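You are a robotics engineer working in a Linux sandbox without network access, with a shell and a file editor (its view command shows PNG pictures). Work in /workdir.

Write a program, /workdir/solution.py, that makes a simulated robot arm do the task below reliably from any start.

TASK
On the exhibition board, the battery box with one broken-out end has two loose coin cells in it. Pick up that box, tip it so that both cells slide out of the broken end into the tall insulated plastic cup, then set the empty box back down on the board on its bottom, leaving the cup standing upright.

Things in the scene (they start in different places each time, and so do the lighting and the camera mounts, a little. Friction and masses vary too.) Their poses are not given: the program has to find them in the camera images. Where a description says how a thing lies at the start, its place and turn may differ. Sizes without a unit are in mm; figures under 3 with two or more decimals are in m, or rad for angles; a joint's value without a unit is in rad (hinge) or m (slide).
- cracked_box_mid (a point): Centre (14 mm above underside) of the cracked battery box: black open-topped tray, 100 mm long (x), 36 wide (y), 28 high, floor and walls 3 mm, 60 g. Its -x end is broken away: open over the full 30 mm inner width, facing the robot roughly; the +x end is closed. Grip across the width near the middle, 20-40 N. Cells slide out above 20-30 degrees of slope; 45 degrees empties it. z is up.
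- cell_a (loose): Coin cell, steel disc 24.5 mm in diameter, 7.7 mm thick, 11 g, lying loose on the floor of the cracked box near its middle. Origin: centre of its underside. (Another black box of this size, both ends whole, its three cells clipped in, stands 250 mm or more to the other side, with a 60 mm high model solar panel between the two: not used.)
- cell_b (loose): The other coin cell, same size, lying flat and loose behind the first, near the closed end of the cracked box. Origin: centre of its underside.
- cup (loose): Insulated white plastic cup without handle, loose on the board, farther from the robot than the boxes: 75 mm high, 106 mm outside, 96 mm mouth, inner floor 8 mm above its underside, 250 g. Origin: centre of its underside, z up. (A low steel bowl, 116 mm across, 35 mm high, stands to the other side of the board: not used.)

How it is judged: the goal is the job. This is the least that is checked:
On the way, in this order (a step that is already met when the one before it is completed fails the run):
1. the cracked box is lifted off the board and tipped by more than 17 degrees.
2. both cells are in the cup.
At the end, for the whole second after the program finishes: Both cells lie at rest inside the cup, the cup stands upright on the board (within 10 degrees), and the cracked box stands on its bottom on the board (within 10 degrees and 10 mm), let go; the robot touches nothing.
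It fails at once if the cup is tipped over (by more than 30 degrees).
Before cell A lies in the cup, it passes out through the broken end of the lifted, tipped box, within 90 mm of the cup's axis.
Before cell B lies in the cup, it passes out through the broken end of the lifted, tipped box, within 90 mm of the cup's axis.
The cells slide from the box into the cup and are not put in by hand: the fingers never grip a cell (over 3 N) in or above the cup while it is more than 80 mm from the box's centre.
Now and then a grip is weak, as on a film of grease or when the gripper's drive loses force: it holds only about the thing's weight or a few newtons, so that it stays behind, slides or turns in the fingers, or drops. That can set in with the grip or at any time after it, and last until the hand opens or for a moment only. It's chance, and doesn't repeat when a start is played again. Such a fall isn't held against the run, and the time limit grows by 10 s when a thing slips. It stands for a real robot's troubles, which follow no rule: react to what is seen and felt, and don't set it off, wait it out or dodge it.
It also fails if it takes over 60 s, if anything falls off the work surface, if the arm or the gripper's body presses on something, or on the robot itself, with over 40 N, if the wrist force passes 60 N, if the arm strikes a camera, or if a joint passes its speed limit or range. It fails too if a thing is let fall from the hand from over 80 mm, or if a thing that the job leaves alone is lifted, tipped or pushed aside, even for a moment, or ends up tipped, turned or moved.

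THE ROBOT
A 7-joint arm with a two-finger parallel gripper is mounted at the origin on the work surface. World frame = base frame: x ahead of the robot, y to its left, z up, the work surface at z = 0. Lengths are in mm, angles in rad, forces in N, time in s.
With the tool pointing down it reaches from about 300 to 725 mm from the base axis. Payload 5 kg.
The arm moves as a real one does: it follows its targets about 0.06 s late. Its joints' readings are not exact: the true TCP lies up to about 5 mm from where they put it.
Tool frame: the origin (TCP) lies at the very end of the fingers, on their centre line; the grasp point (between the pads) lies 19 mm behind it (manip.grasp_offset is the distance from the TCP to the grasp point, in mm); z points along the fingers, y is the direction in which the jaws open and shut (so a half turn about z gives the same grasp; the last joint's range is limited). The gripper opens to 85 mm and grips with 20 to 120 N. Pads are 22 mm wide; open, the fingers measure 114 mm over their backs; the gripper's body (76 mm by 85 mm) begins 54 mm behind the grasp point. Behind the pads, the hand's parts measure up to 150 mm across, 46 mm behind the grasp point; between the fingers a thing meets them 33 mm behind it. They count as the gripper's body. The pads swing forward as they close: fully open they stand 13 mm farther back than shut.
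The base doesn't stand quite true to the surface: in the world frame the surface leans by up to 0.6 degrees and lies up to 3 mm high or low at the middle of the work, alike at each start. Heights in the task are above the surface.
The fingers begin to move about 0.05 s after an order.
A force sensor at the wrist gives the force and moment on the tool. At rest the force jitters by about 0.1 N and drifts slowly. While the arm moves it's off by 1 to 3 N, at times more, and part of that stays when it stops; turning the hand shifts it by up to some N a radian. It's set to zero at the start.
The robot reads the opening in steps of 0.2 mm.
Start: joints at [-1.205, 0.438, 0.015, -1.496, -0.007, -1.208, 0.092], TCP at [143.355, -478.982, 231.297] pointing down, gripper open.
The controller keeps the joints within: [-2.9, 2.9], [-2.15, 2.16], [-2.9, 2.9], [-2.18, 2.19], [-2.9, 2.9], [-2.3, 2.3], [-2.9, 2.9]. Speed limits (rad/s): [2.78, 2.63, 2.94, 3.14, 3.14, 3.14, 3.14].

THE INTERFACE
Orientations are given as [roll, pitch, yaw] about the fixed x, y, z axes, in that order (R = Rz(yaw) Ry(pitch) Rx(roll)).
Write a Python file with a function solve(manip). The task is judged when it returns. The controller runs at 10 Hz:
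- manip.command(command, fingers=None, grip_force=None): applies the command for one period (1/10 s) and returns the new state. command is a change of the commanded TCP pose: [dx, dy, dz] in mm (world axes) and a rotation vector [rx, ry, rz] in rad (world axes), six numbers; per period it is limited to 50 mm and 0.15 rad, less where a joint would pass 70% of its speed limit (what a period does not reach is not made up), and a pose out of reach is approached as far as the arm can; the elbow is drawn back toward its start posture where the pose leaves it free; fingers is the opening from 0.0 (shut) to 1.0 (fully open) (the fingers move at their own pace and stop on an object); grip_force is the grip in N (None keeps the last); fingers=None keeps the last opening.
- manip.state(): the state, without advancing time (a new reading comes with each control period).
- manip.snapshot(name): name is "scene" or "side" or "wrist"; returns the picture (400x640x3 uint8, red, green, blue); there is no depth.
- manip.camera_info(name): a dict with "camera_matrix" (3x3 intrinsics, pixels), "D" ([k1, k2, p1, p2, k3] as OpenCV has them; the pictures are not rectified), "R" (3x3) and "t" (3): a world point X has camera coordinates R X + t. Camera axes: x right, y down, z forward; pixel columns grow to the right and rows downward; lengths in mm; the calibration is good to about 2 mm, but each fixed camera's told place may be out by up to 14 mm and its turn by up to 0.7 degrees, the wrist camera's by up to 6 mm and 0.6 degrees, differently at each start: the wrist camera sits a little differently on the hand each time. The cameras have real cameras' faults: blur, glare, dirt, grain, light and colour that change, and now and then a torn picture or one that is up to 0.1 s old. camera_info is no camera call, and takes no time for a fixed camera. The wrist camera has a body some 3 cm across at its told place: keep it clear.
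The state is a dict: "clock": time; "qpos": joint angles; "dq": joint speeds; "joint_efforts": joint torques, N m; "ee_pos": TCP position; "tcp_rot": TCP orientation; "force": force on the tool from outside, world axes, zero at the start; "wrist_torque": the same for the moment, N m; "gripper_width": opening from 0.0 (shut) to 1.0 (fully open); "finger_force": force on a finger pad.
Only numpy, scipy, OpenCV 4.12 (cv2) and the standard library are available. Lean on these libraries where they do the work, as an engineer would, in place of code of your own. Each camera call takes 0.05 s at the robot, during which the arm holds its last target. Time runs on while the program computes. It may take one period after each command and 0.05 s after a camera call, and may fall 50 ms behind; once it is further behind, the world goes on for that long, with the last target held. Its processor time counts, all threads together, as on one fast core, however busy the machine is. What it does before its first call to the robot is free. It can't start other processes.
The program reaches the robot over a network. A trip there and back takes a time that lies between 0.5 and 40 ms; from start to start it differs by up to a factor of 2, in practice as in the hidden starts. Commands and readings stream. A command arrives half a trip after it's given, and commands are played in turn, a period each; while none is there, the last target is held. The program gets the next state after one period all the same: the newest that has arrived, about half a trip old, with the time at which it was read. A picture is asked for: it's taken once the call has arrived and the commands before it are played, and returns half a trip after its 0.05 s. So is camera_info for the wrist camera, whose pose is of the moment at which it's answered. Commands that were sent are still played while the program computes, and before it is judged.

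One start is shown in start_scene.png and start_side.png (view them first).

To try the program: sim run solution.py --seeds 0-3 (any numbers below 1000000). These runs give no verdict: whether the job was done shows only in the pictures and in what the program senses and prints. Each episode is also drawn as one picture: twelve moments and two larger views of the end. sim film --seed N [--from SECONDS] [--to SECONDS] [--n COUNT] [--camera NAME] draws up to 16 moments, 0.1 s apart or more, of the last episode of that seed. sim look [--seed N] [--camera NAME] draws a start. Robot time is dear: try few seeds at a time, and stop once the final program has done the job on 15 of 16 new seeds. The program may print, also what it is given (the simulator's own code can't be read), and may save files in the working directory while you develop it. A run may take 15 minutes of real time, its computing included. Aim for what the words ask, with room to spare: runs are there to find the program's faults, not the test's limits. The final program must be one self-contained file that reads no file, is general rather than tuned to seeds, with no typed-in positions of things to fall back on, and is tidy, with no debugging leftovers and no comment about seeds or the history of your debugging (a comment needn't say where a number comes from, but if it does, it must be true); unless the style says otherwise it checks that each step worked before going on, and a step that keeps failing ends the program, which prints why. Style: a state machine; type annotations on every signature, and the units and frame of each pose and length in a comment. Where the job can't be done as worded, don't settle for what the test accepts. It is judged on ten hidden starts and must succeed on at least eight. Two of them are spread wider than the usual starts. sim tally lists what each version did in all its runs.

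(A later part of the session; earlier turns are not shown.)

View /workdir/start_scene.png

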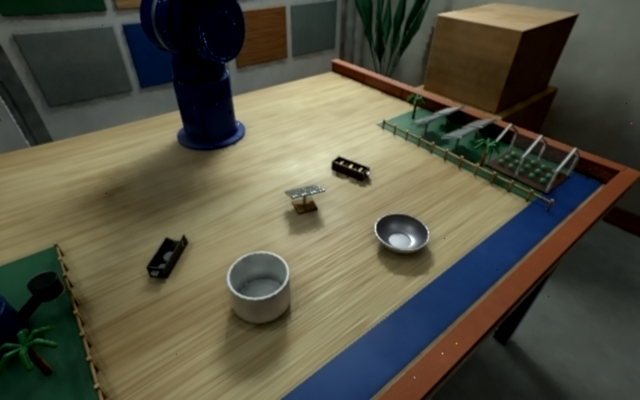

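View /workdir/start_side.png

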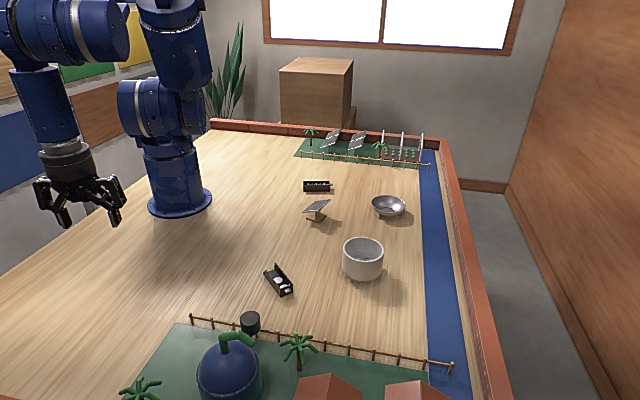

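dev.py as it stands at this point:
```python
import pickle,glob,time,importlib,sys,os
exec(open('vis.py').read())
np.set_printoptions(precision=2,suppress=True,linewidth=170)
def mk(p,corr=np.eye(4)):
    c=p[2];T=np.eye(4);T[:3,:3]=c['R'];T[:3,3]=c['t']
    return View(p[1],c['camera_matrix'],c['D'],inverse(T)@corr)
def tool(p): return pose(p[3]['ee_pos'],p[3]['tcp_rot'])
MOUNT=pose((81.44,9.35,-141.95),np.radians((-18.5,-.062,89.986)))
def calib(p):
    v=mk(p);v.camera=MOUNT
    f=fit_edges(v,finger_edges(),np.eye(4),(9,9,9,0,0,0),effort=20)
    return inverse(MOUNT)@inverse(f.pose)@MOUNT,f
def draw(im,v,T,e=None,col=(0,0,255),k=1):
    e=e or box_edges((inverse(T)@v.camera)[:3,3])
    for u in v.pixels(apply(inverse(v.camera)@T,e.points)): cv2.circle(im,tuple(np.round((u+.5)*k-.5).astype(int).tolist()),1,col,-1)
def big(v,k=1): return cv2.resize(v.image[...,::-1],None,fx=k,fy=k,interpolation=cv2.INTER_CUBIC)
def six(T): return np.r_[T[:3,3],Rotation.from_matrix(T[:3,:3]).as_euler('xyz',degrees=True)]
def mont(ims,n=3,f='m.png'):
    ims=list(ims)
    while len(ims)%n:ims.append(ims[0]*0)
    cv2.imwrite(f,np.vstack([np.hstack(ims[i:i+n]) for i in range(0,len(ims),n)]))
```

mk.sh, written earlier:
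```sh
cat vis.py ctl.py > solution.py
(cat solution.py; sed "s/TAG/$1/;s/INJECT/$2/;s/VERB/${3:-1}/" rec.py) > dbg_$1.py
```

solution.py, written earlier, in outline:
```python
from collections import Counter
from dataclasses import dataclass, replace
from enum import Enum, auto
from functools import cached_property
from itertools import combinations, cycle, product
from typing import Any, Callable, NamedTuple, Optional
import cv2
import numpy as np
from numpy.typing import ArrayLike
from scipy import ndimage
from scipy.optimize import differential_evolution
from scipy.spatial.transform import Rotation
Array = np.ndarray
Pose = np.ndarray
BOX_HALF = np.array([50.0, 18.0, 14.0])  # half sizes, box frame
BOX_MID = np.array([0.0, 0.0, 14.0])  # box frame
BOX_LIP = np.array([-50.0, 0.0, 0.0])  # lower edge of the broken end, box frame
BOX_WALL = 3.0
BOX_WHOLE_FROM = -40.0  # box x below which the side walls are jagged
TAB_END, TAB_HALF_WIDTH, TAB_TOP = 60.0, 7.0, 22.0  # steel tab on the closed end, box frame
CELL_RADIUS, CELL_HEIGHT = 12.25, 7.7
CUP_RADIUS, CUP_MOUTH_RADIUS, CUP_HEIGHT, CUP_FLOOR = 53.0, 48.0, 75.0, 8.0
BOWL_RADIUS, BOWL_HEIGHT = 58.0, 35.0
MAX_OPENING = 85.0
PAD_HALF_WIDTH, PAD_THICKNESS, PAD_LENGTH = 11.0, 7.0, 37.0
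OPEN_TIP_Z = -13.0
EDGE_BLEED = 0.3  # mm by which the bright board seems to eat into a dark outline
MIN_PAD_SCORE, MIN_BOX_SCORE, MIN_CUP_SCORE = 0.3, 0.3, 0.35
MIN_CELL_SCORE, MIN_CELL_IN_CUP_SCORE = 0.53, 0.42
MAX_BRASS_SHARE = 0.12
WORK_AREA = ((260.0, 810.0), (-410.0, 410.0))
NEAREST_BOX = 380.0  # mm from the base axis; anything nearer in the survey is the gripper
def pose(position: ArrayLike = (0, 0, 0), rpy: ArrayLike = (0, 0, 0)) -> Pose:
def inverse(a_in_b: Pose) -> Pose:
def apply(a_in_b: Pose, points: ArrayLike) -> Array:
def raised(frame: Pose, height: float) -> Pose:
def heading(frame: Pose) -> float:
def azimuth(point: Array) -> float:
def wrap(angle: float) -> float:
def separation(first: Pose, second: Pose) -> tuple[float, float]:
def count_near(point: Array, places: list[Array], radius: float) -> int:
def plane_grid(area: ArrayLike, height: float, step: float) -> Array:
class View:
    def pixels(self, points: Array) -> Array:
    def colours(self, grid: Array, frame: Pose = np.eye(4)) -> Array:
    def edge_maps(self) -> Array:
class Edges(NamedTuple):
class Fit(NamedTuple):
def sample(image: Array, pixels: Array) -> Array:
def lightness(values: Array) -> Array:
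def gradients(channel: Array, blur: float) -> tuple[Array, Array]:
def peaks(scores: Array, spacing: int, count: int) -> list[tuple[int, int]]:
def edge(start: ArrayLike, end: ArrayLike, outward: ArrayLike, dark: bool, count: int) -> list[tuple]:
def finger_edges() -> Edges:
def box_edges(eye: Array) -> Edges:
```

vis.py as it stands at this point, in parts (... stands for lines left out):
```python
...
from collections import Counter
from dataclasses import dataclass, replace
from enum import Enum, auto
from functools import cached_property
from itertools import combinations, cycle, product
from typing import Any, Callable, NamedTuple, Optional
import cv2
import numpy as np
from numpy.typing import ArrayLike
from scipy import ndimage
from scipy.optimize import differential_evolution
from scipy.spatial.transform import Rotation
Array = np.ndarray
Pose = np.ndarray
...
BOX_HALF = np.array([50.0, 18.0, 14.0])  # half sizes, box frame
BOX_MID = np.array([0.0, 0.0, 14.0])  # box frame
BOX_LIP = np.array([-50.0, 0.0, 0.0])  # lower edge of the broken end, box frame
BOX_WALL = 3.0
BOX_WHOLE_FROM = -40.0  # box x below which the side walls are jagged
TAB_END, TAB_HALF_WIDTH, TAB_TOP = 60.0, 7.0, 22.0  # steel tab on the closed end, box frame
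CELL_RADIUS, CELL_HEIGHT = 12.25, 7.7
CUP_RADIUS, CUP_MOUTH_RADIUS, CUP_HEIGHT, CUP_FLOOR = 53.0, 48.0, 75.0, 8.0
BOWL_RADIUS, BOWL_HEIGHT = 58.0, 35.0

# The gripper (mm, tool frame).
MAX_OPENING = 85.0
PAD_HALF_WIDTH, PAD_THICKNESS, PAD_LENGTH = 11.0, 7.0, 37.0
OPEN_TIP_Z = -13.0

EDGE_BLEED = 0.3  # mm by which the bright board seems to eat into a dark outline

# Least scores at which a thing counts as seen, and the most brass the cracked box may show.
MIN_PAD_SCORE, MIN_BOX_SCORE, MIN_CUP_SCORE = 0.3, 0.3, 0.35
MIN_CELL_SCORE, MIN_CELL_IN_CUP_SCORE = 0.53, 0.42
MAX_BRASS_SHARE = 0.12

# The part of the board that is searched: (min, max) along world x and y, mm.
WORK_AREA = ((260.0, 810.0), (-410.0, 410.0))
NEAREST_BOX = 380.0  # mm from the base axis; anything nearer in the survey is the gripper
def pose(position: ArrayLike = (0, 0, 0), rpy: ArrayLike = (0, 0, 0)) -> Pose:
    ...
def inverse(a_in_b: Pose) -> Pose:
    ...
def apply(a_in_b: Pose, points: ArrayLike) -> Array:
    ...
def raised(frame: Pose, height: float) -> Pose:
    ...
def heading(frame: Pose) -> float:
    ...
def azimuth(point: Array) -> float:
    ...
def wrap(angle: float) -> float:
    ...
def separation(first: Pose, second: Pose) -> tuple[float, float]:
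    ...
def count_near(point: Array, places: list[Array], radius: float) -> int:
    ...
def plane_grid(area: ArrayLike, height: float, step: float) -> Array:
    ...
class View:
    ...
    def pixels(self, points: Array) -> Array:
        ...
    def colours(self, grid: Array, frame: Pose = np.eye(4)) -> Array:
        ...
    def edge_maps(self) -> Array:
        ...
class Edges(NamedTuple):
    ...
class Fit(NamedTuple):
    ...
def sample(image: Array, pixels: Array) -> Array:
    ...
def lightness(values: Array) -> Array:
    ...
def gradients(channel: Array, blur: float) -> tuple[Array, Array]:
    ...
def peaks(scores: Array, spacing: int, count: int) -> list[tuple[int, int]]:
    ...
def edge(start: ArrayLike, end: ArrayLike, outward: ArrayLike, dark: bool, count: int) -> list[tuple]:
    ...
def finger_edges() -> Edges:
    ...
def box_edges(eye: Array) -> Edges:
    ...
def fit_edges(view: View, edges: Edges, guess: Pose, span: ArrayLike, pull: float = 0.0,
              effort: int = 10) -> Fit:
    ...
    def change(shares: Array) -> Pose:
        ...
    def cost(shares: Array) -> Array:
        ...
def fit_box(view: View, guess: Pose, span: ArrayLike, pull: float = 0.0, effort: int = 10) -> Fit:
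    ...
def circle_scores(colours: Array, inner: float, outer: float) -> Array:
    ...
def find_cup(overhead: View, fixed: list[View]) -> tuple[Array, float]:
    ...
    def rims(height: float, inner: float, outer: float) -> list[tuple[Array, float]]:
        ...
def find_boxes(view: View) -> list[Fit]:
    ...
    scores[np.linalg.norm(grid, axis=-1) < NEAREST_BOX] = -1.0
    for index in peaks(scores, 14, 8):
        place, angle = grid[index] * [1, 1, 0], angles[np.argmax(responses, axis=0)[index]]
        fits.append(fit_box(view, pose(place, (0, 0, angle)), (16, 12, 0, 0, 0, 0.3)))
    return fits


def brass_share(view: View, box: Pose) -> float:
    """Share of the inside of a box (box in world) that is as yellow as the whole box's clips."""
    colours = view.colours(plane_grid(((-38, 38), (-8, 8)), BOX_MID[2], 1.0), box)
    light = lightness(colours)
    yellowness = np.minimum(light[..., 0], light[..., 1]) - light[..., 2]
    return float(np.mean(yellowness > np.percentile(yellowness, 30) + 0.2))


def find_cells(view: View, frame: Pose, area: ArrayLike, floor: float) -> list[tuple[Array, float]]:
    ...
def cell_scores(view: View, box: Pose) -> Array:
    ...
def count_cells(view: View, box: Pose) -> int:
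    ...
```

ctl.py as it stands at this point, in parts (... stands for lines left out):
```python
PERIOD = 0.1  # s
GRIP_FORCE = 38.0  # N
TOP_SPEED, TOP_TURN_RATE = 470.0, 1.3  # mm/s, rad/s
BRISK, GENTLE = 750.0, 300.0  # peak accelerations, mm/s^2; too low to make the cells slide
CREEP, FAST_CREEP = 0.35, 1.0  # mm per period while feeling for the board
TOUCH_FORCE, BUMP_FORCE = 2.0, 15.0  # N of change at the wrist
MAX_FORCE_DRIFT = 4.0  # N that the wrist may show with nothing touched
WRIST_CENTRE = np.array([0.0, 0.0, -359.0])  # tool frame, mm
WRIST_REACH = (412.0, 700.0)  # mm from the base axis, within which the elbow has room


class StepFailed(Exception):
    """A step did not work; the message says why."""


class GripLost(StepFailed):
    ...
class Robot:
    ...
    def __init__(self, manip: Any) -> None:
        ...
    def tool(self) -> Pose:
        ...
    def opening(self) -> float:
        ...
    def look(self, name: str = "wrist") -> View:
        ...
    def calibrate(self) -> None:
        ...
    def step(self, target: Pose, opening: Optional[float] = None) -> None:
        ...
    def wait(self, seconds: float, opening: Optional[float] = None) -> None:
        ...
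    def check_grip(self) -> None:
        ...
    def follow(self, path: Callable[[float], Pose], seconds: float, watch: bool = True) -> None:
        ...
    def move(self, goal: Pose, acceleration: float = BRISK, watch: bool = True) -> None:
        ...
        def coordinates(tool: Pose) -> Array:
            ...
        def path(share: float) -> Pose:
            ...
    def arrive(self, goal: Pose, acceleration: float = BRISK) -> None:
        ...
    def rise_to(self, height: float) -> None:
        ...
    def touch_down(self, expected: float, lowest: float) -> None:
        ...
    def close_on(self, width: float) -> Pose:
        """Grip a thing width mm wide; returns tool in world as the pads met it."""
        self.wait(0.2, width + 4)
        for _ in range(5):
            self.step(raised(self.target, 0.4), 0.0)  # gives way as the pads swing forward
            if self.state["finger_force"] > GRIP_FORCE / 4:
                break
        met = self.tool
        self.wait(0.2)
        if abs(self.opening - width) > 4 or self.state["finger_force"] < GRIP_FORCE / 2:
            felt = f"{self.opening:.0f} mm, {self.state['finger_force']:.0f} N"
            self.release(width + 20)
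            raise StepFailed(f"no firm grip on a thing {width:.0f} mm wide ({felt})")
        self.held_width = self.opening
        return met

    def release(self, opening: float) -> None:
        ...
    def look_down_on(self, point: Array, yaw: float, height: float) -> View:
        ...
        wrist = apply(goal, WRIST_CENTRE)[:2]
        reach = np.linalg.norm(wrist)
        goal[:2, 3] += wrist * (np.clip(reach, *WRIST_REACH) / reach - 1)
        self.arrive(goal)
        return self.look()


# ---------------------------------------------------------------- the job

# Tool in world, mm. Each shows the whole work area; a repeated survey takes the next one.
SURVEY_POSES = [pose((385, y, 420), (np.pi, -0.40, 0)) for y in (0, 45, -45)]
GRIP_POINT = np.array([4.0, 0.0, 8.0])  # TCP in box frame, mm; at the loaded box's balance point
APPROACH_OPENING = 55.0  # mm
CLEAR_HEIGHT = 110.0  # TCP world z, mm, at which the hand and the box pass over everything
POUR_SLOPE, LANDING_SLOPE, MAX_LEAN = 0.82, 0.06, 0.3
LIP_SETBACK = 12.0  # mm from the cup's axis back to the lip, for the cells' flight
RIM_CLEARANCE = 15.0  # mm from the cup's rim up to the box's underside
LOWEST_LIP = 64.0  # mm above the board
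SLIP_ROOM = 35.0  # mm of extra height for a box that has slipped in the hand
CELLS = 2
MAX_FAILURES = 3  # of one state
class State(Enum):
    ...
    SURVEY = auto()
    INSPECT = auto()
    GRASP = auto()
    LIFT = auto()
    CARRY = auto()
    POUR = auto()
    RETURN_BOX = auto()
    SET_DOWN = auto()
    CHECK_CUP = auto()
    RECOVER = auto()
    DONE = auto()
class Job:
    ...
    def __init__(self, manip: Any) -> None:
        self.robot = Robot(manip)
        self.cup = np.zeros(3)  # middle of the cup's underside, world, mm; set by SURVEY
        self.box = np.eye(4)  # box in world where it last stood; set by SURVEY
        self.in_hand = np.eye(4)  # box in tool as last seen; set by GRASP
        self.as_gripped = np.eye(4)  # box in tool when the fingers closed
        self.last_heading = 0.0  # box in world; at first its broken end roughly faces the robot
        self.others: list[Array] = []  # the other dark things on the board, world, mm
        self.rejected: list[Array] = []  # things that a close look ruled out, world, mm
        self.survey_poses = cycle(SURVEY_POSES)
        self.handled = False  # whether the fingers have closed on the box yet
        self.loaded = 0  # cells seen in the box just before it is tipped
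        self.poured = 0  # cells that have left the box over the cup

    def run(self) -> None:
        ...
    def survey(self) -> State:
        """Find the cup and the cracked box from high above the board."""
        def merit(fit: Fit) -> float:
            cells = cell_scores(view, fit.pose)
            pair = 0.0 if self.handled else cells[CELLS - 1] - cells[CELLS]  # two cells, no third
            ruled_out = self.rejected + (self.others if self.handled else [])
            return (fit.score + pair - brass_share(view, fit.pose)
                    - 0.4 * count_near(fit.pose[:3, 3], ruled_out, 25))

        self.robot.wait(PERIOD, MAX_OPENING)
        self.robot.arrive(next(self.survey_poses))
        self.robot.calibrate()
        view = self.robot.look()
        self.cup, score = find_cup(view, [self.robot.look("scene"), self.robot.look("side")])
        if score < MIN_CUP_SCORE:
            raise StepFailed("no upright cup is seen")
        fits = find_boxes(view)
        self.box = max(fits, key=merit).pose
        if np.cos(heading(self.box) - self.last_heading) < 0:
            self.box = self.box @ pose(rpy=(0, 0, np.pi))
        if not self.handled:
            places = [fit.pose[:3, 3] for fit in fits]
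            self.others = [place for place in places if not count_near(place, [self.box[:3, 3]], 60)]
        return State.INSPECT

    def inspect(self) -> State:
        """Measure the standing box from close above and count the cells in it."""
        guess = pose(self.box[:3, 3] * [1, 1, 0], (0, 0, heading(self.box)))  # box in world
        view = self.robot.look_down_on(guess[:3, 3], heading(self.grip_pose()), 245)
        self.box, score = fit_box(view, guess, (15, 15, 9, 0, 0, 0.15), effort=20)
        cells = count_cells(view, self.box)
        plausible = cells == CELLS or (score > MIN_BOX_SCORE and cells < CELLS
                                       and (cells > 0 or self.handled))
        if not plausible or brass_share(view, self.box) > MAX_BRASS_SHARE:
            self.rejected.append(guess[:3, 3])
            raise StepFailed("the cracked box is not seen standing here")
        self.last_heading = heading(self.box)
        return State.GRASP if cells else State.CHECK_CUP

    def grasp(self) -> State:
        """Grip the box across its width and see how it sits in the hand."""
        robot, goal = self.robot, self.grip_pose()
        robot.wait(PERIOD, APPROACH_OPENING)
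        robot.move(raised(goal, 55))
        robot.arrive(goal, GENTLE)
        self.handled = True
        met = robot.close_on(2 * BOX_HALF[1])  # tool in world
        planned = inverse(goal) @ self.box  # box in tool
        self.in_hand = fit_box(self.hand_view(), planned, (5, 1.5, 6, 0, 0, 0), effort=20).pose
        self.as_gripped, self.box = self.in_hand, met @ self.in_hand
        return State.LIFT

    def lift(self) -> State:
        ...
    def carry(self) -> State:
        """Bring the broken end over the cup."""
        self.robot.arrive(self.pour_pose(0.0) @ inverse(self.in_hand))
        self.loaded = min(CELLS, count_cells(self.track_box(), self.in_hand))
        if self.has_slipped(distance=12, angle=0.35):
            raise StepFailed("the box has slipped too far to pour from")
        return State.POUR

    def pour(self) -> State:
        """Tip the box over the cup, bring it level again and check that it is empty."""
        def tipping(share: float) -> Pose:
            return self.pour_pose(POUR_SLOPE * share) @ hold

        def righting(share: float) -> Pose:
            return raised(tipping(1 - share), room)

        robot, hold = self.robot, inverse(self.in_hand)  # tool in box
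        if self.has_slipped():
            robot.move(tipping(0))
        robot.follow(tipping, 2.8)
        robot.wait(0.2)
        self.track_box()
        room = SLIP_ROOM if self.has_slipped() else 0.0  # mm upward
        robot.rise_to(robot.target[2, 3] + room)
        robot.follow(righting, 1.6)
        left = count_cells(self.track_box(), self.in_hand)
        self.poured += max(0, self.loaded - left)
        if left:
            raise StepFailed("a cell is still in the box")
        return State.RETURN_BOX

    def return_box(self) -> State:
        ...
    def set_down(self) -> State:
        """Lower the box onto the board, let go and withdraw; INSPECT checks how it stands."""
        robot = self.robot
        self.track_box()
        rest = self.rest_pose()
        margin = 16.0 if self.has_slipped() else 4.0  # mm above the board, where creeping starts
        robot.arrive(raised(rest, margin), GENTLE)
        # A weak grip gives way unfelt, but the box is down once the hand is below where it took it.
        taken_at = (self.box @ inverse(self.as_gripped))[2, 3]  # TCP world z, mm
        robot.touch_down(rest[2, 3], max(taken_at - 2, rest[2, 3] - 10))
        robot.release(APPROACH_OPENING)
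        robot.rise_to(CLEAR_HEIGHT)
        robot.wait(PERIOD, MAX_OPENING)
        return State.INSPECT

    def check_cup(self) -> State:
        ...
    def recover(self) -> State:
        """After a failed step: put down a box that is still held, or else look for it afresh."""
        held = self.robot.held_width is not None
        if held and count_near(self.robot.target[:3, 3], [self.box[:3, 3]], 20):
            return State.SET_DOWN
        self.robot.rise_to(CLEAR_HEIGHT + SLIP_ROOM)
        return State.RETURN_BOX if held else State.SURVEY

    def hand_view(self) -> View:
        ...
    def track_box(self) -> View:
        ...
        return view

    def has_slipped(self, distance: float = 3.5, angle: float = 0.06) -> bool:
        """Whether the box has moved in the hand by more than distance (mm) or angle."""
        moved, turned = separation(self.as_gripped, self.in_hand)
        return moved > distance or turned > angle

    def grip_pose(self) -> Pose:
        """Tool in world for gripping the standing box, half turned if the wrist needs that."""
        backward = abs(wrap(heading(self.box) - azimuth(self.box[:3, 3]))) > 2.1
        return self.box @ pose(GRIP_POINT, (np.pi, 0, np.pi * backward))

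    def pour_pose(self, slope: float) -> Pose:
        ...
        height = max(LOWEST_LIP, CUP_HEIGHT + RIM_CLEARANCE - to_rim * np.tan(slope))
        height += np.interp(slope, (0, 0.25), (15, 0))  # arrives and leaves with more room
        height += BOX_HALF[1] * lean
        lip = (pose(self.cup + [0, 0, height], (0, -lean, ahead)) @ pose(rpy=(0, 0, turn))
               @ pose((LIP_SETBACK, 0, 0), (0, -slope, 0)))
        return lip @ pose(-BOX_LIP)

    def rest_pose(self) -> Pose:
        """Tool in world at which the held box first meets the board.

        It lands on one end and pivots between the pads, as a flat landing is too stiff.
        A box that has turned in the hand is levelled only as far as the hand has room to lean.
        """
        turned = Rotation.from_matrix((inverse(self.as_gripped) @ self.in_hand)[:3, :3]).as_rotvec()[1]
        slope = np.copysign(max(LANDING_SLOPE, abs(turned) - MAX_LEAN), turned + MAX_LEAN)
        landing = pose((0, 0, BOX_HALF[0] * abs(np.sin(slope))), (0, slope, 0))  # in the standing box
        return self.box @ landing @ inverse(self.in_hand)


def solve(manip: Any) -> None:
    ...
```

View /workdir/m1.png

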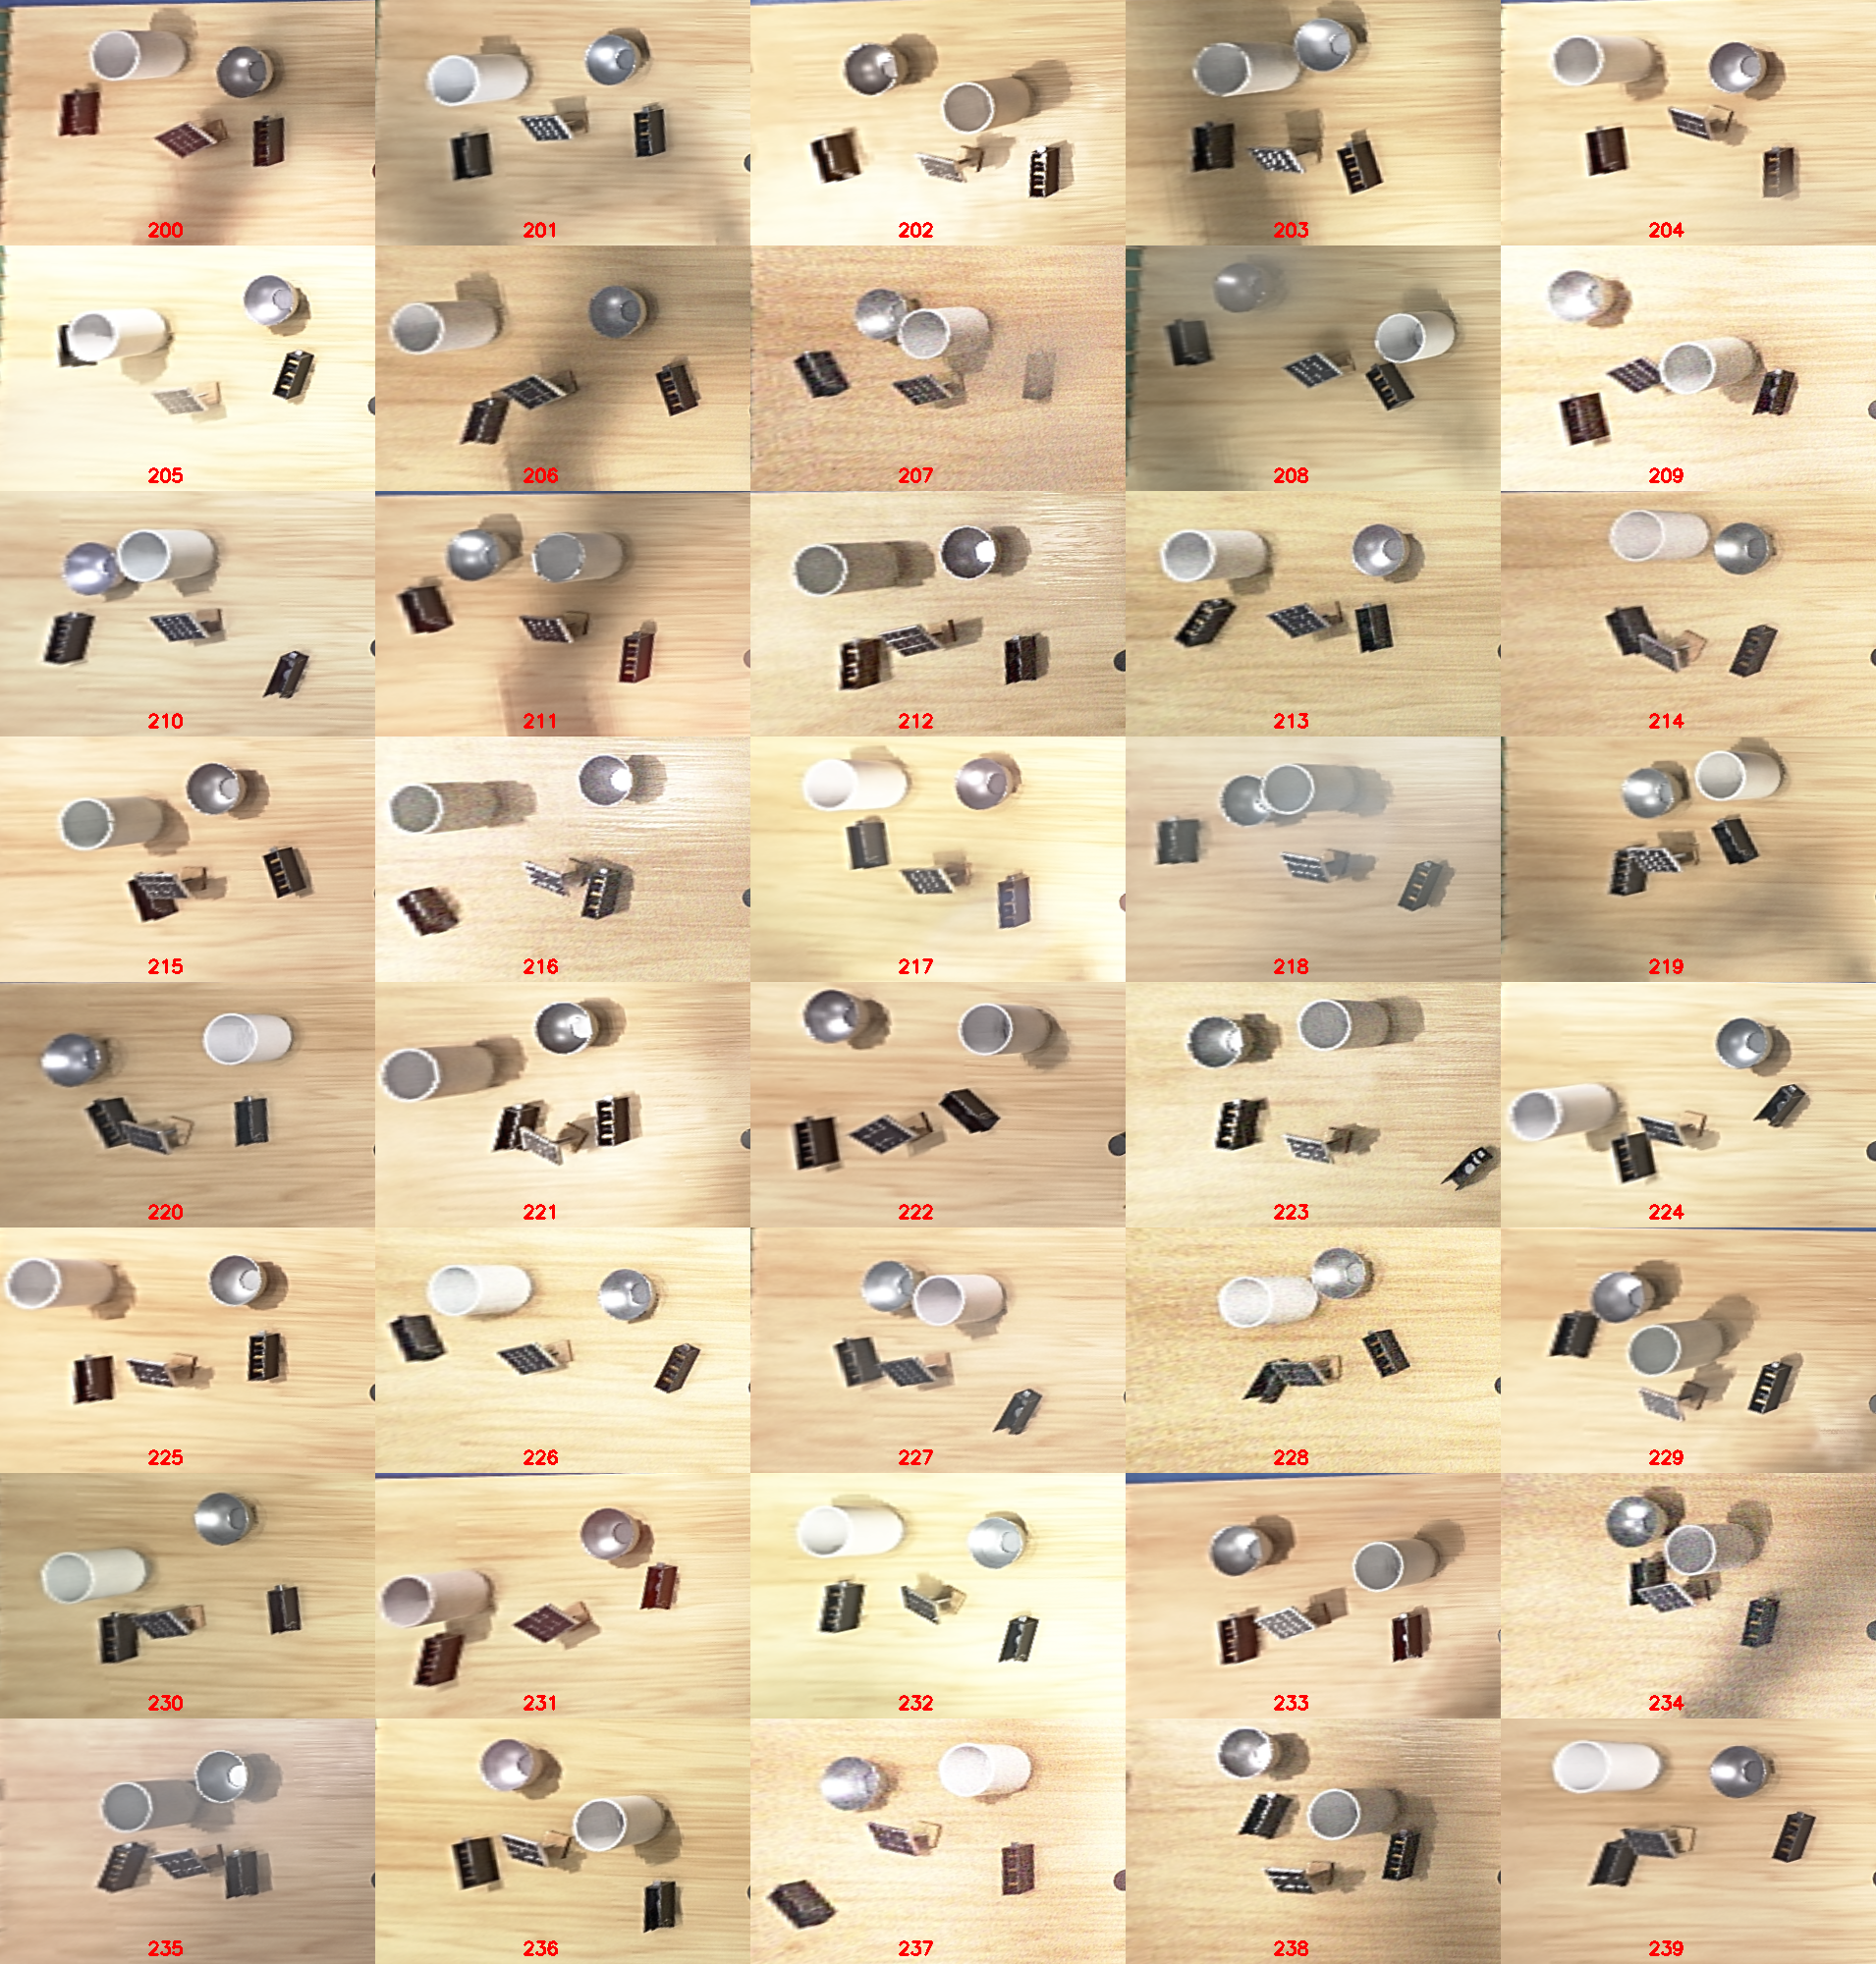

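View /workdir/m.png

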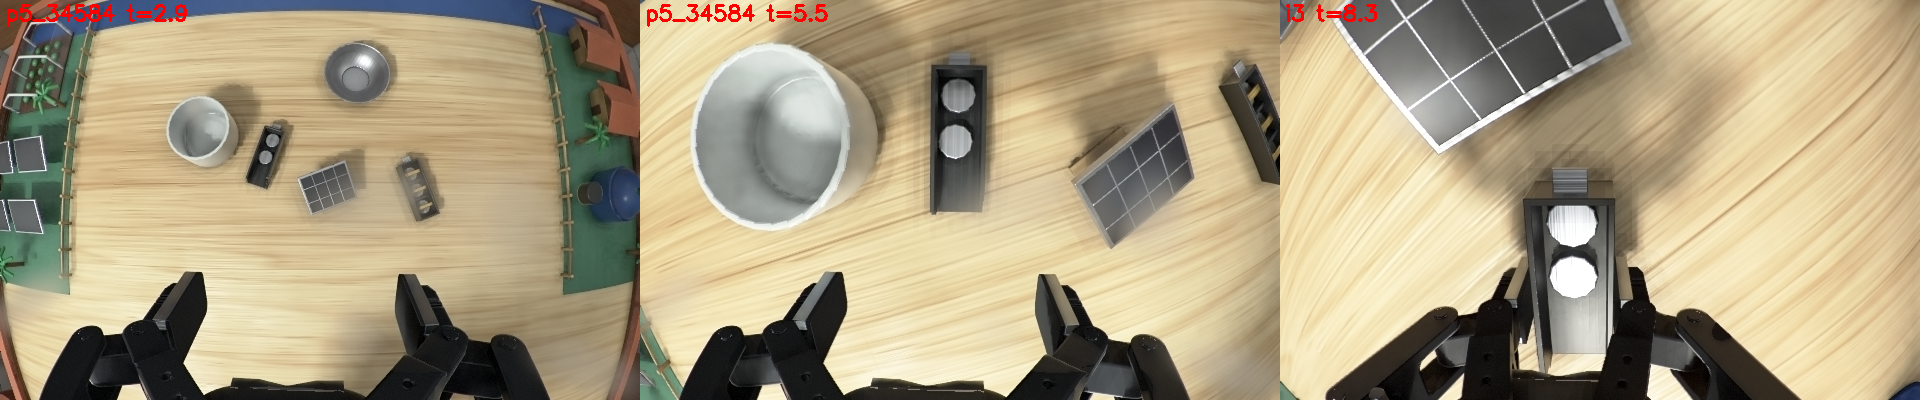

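```bash
cd /workdir; python3 - <<'E'
s=open('vis.py').read()
def rep(a,b):
    global s
    assert a in s,a
    s=s.replace(a,b)
rep("def brass_share",'''def find_panel(view: View, box: Pose) -> Array:
    """Place of the solar panel (world, mm): the patch richest in thin bright lines.

    box is the cracked box in world, whose cells and rim are left out.
    """
    step = 1.5  # mm
    grid = plane_grid(np.add(WORK_AREA, ((80, -130), (150, -150))), PANEL_HEIGHT - 12, step)
    light = lightness(view.colours(grid)[..., 2])
    lines = np.clip(cv2.morphologyEx(light, cv2.MORPH_TOPHAT, np.ones((5, 5))) - 0.1, 0.0, 0.15)
    richness = cv2.GaussianBlur(lines, (0, 0), 20 / step)
    richness[np.linalg.norm(grid[..., :2] - box[:2, 3], axis=-1) < 60] = 0.0
    return grid[peaks(richness, 1, 1)[0]] * [1, 1, 0]


def brass_share''')
rep("BOWL_RADIUS, BOWL_HEIGHT = 58.0, 35.0\n","BOWL_RADIUS, BOWL_HEIGHT = 58.0, 35.0\nPANEL_RADIUS, PANEL_HEIGHT = 40.0, 60.0\n")
open('vis.py','w').write(s)
E
cat > t10.py <<'E'
from dev import *
seen=set();ims=[]
for f in sorted(glob.glob('data/i*'))+sorted(glob.glob('data/p[3-9]*')):
    k=f[-9:]
    if k in seen: continue
    seen.add(k)
    L,P=pickle.load(open(f,'rb'));W=[p for p in P if p[0]=='wrist' and p[3]['clock']>2]
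    C,pf=calib(W[0]);v=mk(W[1],C)
    B=find_boxes(v);b=max(B,key=lambda b:b.score+cell_scores(v,b.pose)[1]-cell_scores(v,b.pose)[2]-brass_share(v,b.pose))
    t=time.process_time();p=find_panel(v,b.pose);t=time.process_time()-t;im=big(v);a=np.linspace(0,6.28,40)
    for u in v.pixels(apply(inverse(v.camera),p+np.c_[40*np.cos(a),40*np.sin(a),48+0*a])):cv2.circle(im,tuple(u.astype(int).tolist()),1,(0,0,255),-1)
    for x,c in((12,(0,255,0)),(16,(0,255,255)),(20,(0,0,255))):
        for u in v.pixels(apply(inverse(MOUNT@C),[(x,68.2,-64),(x,-68.2,-64)])):cv2.circle(im,tuple(u.astype(int).tolist()),2,c,-1)
    ims.append(im[30:,85:555])
print(t);mont(ims,4)
E
python3 t10.py
```

View /workdir/m.png

```text
0.010369211999999628
```

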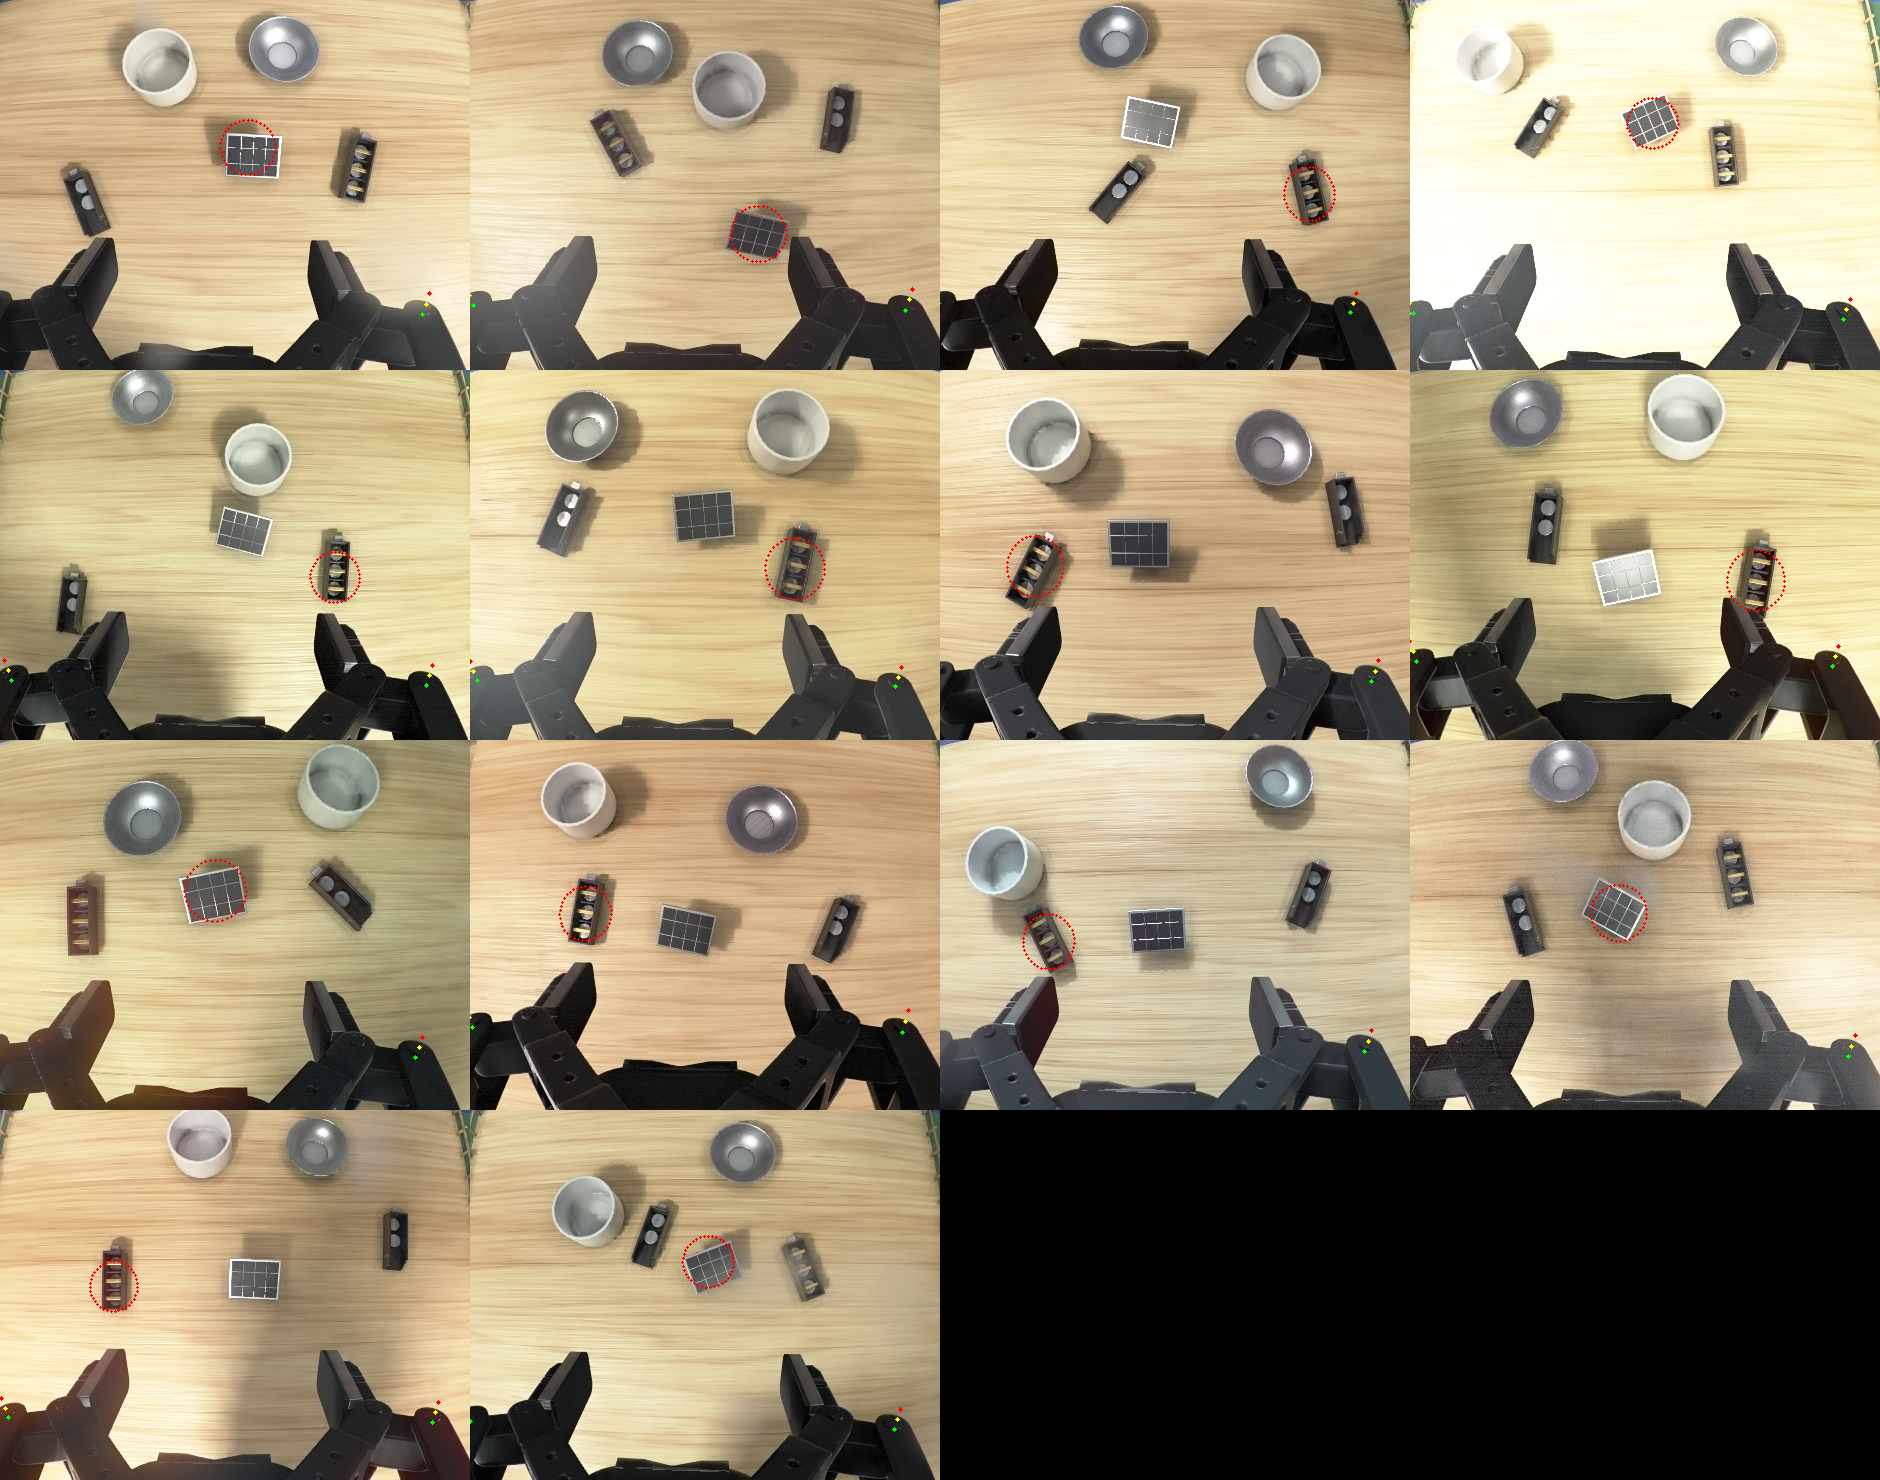

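```bash
cd /workdir; python3 - <<'E'
s=open('vis.py').read()
def rep(a,b):
    global s
    assert a in s,a
    s=s.replace(a,b)
def sec(a,b,new):
    global s
    i=s.index(a);j=s.index(b,i);s=s[:i]+new+s[j:]
sec("def find_panel","def brass_share",'''def find_panel(view: View, box: Array) -> Optional[Array]:
    """Place of the solar panel, known by its thin bright lines, if it is near the box (world, mm)."""
    step, nearest, farthest = 1.5, 70.0, 170.0  # mm
    grid = plane_grid(box[:2, None] + [-230, 230], PANEL_HEIGHT - 12, step)
    distance = np.linalg.norm(grid[..., :2] - box[:2], axis=-1)
    light = lightness(view.colours(grid)[..., 2])
    lines = np.clip(cv2.morphologyEx(light, cv2.MORPH_TOPHAT, np.ones((5, 5))) - 0.1, 0.0, 0.15) / 0.15
    scores = cv2.GaussianBlur(lines, (0, 0), 20 / step)
    scores = (scores - np.median(scores)) * ((distance > nearest) & (distance < farthest))
    best = peaks(scores, 1, 1)[0]
    return grid[best] * [1, 1, 0] if scores[best] > MIN_PANEL_SCORE else None


''')
rep("MIN_CUP_SCORE = 0.3, 0.3, 0.35","MIN_CUP_SCORE, MIN_PANEL_SCORE = 0.3, 0.3, 0.35, 0.08")
open('vis.py','w').write(s)

s=open('ctl.py').read()
sec("        self.wait(0.2, width + 4)","        if abs(self.opening",'''        for opening in [width + 4] * 2 + [0.0] * 4:
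            self.step(raised(self.target, 0.7), opening)
            if self.state["finger_force"] > GRIP_FORCE / 4:
                break
        met = self.tool
        for _ in range(2):
            self.step(raised(self.target, 2.0), 0.0)
''')
rep('''"""Grip a thing width mm wide; returns tool in world as the pads met it."""''','''"""Grip a thing width mm wide; returns tool in world as the pads met it.

        The hand rises meanwhile, or the pads' forward swing would press the thing into the board.
        """''')
sec("GRIP_POINT =","CLEAR_HEIGHT =","")
rep("# ---------------------------------------------------------------- the job",'''# ---------------------------------------------------------------- choice of grip

APPROACH_OPENING = 55.0  # mm
BEST_GRIP = np.array([4.0, 0.0, 8.0])  # TCP in box frame, mm; at the loaded box's balance point
WANTED_ROOM = 12.0  # mm between the hand and a neighbour of the box


class Obstacle(NamedTuple):
    """An upright cylinder on the board."""

    place: Array  # middle of its underside, world, mm
    radius: float  # mm
    height: float  # mm


def hand_points() -> Array:
    """Outermost points of the hand behind the pads at APPROACH_OPENING (tool frame, mm)."""
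    pad = APPROACH_OPENING / 2
    corners = [(11, pad + 15, -40), (14, pad + 30, -50), (14, pad + 33, -56), (14, 63, -70),
               (14, 66, -85), (14, 68, -102), (38, 25, -73), (38, 25, -120)]
    shell = [np.multiply(corner, (x, y, 1))
             for corner, x, y in product(corners, (-1, 0, 1), (-1, 0, 1))]
    camera = [(82 + x, 9 + y, -122) for x, y in product((-20, 20), repeat=2)]
    return np.array(shell + camera)


def plan_grip(box: Pose, half_turn: float, obstacles: list[Obstacle]) -> Pose:
    """Tool in world for gripping a standing box (box in world), yawed by half_turn against it.

    Straight down at BEST_GRIP if there is room, else shifted and leant away from the neighbours.
    """
    options = np.array(list(product(np.arange(-36, 29, 4), (-5, 0, 5), (0, 4),  # mm, box frame
                                    np.linspace(-0.36, 0.48, 8))))  # lean toward the closed end
    tools = (box @ pose(BEST_GRIP + options[:, :3], options[:, 3:] * [0, 1, 0])
             @ pose(rpy=(np.pi, 0, half_turn)))
    cost = np.abs(options) @ [1.0, 2.0, 3.0, 70.0]
    points = apply(tools, hand_points())  # world, mm
    for place, radius, height in obstacles:
        room = np.maximum(np.linalg.norm(points[..., :2] - place[:2], axis=-1) - radius,
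                          points[..., 2] - box[2, 3] - height).min(axis=1)
        cost += 2 * np.maximum(WANTED_ROOM - room, 0) ** 2
    reach = np.linalg.norm(apply(tools, [WRIST_CENTRE])[:, 0] - SHOULDER, axis=1)  # mm
    cost += 5 * np.abs(reach - np.clip(reach, *WRIST_REACH))
    return tools[np.argmin(cost)]


# ---------------------------------------------------------------- the job''')
rep("WRIST_REACH = (412.0, 700.0)  # mm from the base axis, within which the elbow has room","SHOULDER = np.array([0.0, 0.0, 331.0])  # world, mm\nWRIST_REACH = (412.0, 720.0)  # mm from the shoulder, within which the elbow has room")
rep("heading(self.grip_pose()), 245)","heading(guess) + self.half_turn(), 245)")
rep('''        robot, goal = self.robot, self.grip_pose()
''','''        robot, goal = self.robot, plan_grip(self.box, self.half_turn(), self.obstacles)
''')
rep("raised(goal, 55)","raised(goal, 75)")
rep("  # box in tool\n        self.in_hand = fit_box(self.hand","  # box in tool\n        planned[1, 3] = 0.0  # the jaws centre it\n        self.in_hand = fit_box(self.hand")
rep("        self.rejected: list","        self.obstacles: list[Obstacle] = []  # the things tall enough to meet the hand\n        self.rejected: list")
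rep('''        return State.INSPECT

    def inspect''','''        self.obstacles = [Obstacle(self.cup, CUP_RADIUS, CUP_HEIGHT)]
        panel = find_panel(view, self.box[:3, 3])
        if panel is not None and not count_near(panel, [self.cup], CUP_RADIUS + 15):
            self.obstacles.append(Obstacle(panel, PANEL_RADIUS, PANEL_HEIGHT))
        return State.INSPECT

    def inspect''')
rep("[self.box[:3, 3]], 20)","[self.box[:3, 3]], BOX_HALF[0])")
sec("    def grip_pose","    def rest_pose",'''    def half_turn(self) -> float:
        """Yaw of the hand against the standing box: zero, or pi if the last joint needs that."""
        return np.pi * (abs(wrap(heading(self.box) - azimuth(self.box[:3, 3]))) > 2.1)

    def pour_pose(self, slope: float, in_hand: Pose) -> Pose:
        """Tool in world that holds the box (in_hand: box in tool) at a slope over the cup.

        The box lies nearly square to the arm, which keeps the wrist bent, and its lip is as low
        as box and hand clear the rim. At a far cup the hand leans toward the robot to reach.
        """
        ahead = azimuth(self.cup)
        turn = np.copysign(1.4, wrap(heading(self.box) + self.half_turn() - ahead)) + self.half_turn()

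        def held(height: float, lean: float, tilt: float) -> Pose:
            lip = (pose(self.cup + [0, 0, height], (0, -lean, ahead)) @ pose(rpy=(0, 0, turn))
                   @ pose((LIP_SETBACK, 0, 0), (0, -tilt, 0)))  # in world
            return lip @ pose(-BOX_LIP) @ inverse(in_hand)

        reach = np.linalg.norm(apply(held(0.0, 0.0, 0.0), WRIST_CENTRE)[:2])  # mm from the base axis
        lean = np.interp(reach, (690, 775), (0.0, 0.25))
        to_rim = np.sqrt(CUP_MOUTH_RADIUS ** 2 - BOX_HALF[1] ** 2) - LIP_SETBACK  # mm
        hand_rise = apply(held(0.0, lean, slope), hand_points())[:, 2].min()  # mm above the lip
        box_rise = to_rim * np.tan(slope) - BOX_HALF[1] * lean  # mm above the lip, over the rim
        height = max(LOWEST_LIP, CUP_HEIGHT + RIM_CLEARANCE - min(hand_rise, box_rise))
        height += np.interp(slope, (0, 0.25), (15, 0))  # arrives and leaves with more room
        return held(height, lean, slope)

''')
rep("self.pour_pose(0.0) @ inverse(self.in_hand))","self.pour_pose(0.0, self.in_hand))")
rep("self.pour_pose(POUR_SLOPE * share) @ hold","self.pour_pose(POUR_SLOPE * share, in_hand)")
rep("robot, hold = self.robot, inverse(self.in_hand)  # tool in box","robot, in_hand = self.robot, self.in_hand  # box in tool before tipping")
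rep('''        slope = np.copysign(max(LANDING_SLOPE, abs(turned) - MAX_LEAN), turned + MAX_LEAN)
''','''        slope = turned - np.clip(turned, -MAX_LEAN, MAX_LEAN)  # positive: closed end down
        if abs(slope) < LANDING_SLOPE:
            held_at_closed_end = inverse(self.in_hand)[0, 3] > 12
            slope = -LANDING_SLOPE if held_at_closed_end else LANDING_SLOPE
''')
open('ctl.py','w').write(s)
E
sh mk.sh p6 None 1
cat > t11.py <<'E'
from dev import *
import solution as S
src=open('vis.py').read();exec(src[src.index('def find_panel'):src.index('def brass_')].replace('    return grid','    print(round(float(scores[best]),3),end=" ")\n    return grid'))
seen=set()
for f in sorted(glob.glob('data/i*'))+sorted(glob.glob('data/p[3-9]*')):
    k=f[-9:]
    if k in seen: continue
    seen.add(k)
    L,P=pickle.load(open(f,'rb'));W=[p for p in P if p[0]=='wrist' and p[3]['clock']>2]
    C,pf=calib(W[0]);v=mk(W[1],C);fx=[mk([p for p in P if p[0]==n][0]) for n in('scene','side')]
    B=find_boxes(v);b=max(B,key=lambda b:b.score+cell_scores(v,b.pose)[1]-cell_scores(v,b.pose)[2]-brass_share(v,b.pose)).pose
    find_panel(v,b[:3,3]*[1,.55,1]);p=find_panel(v,b[:3,3]);cup=find_cup(v,fx)[0]
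    ob=[S.Obstacle(cup,53,75)]+([S.Obstacle(p,40,60)] if p is not None else [])
    print(f,[apply(inverse(b),o.place)[:2].round() for o in ob],six(inverse(b)@S.plan_grip(b,0,ob)))
for r in(480,540,590):
  for x in(-30,-10,0,10,20,40,60):
    b=pose((r,0,0));c=np.array([r+x,101,0.]);T=S.plan_grip(b,0,[S.Obstacle(c,53,75)]);p=apply(T,S.hand_points())
    print(r,x,six(inverse(b)@T)[[0,1,2,4]],np.maximum(np.linalg.norm(p[:,:2]-c[:2],axis=1)-53,p[:,2]-75).min().round(1))
E
python3 t11.py
```

```text
unused ['solve'] long []
0.223 0.052 data/i1_31431.pkl [array([ 143., -197.])] [  4.  -0.   8. 180.   0.   0.]
0.158 0.06 data/i2_35882.pkl [array([ -1., 182.])] [  4.   0.   8. 180.   0.   0.]
0.123 0.124 data/i3_37797.pkl [array([307., -76.]), array([138.,   8.])] [  4.   0.   8. 180.   0.   0.]
0.238 0.181 data/i4_33750.pkl [array([ 57., 131.]), array([  85., -146.])] [  4.   0.   8. 180.   0.   0.]
0.157 0.151 data/i5_31007.pkl [array([ 286., -281.]), array([-89., -60.])] [  4.  -0.   8. 180.   0.   0.]
0.152 0.074 data/p3_33057.pkl [array([ 234., -253.])] [  4.   0.   8. 180.   0.   0.]
0.131 0.099 data/p3_33215.pkl [array([151., 408.]), array([  -2., -170.])] [  4.   0.   8. 180.   0.   0.]
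0.09 0.091 data/p3_33340.pkl [array([ 170., -183.]), array([ -80., -106.])] [  4.  -0.   8. 180.   0.   0.]
0.18 0.179 data/p3_35601.pkl [array([ 112., -106.]), array([129., 110.])] [  4.  -0.   8. 180.   0.   0.]
0.179 0.19 data/p4_34585.pkl [array([ 15., 450.]), array([-139.,  -97.])] [  4.  -0.   8. 180.   0.   0.]
0.156 0.051 data/p4_34986.pkl [array([-143.,  456.])] [  4.  -0.   8. 180.   0.   0.]
0.218 0.242 data/p4_35136.pkl [array([  81., -239.]), array([-153.,   74.])] [  4.   0.   8. 180.   0.   0.]
0.185 0.126 data/p5_32948.pkl [array([135., 353.]), array([ -46., -163.])] [  4.   0.   8. 180.   0.   0.]
0.176 0.178 data/p5_34584.pkl [array([  4., 105.]), array([ -13., -107.])] [ 32.   -5.    8.  180.   27.5   0. ]
480 -30 [28.    0.    8.    6.88] 11.8
480 -10 [28.   0.   8.  27.5] 12.3
480 0 [32.  -5.   8.  27.5] 11.3
480 10 [32.  -5.   8.  27.5] 4.7
480 20 [-32.    -5.     8.    -6.88] 10.3
480 40 [-28.   0.   8.   0.] 13.0
480 60 [-8.  0.  8.  0.] 13.0
540 -30 [28.    0.    8.    6.88] 11.8
540 -10 [32.    0.    8.   20.63] 10.3
540 0 [32.   -5.    8.   20.63] 6.7
540 10 [-32.    -5.     8.   -13.75] 8.7
540 20 [-32.     0.     8.   -13.75] 12.7
540 40 [-28.   0.   8.   0.] 13.0
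540 60 [-8.  0.  8.  0.] 13.0
590 -30 [28.    0.    8.    6.88] 11.8
590 -10 [32.   -5.    8.   13.75] 8.7
590 0 [-32.    -5.     8.   -20.63] 6.7
590 10 [-32.     0.     8.   -20.63] 10.3
590 20 [-32.     0.     8.   -13.75] 12.7
590 40 [-28.   0.   8.   0.] 13.0
590 60 [-8.  0.  8.  0.] 13.0
```

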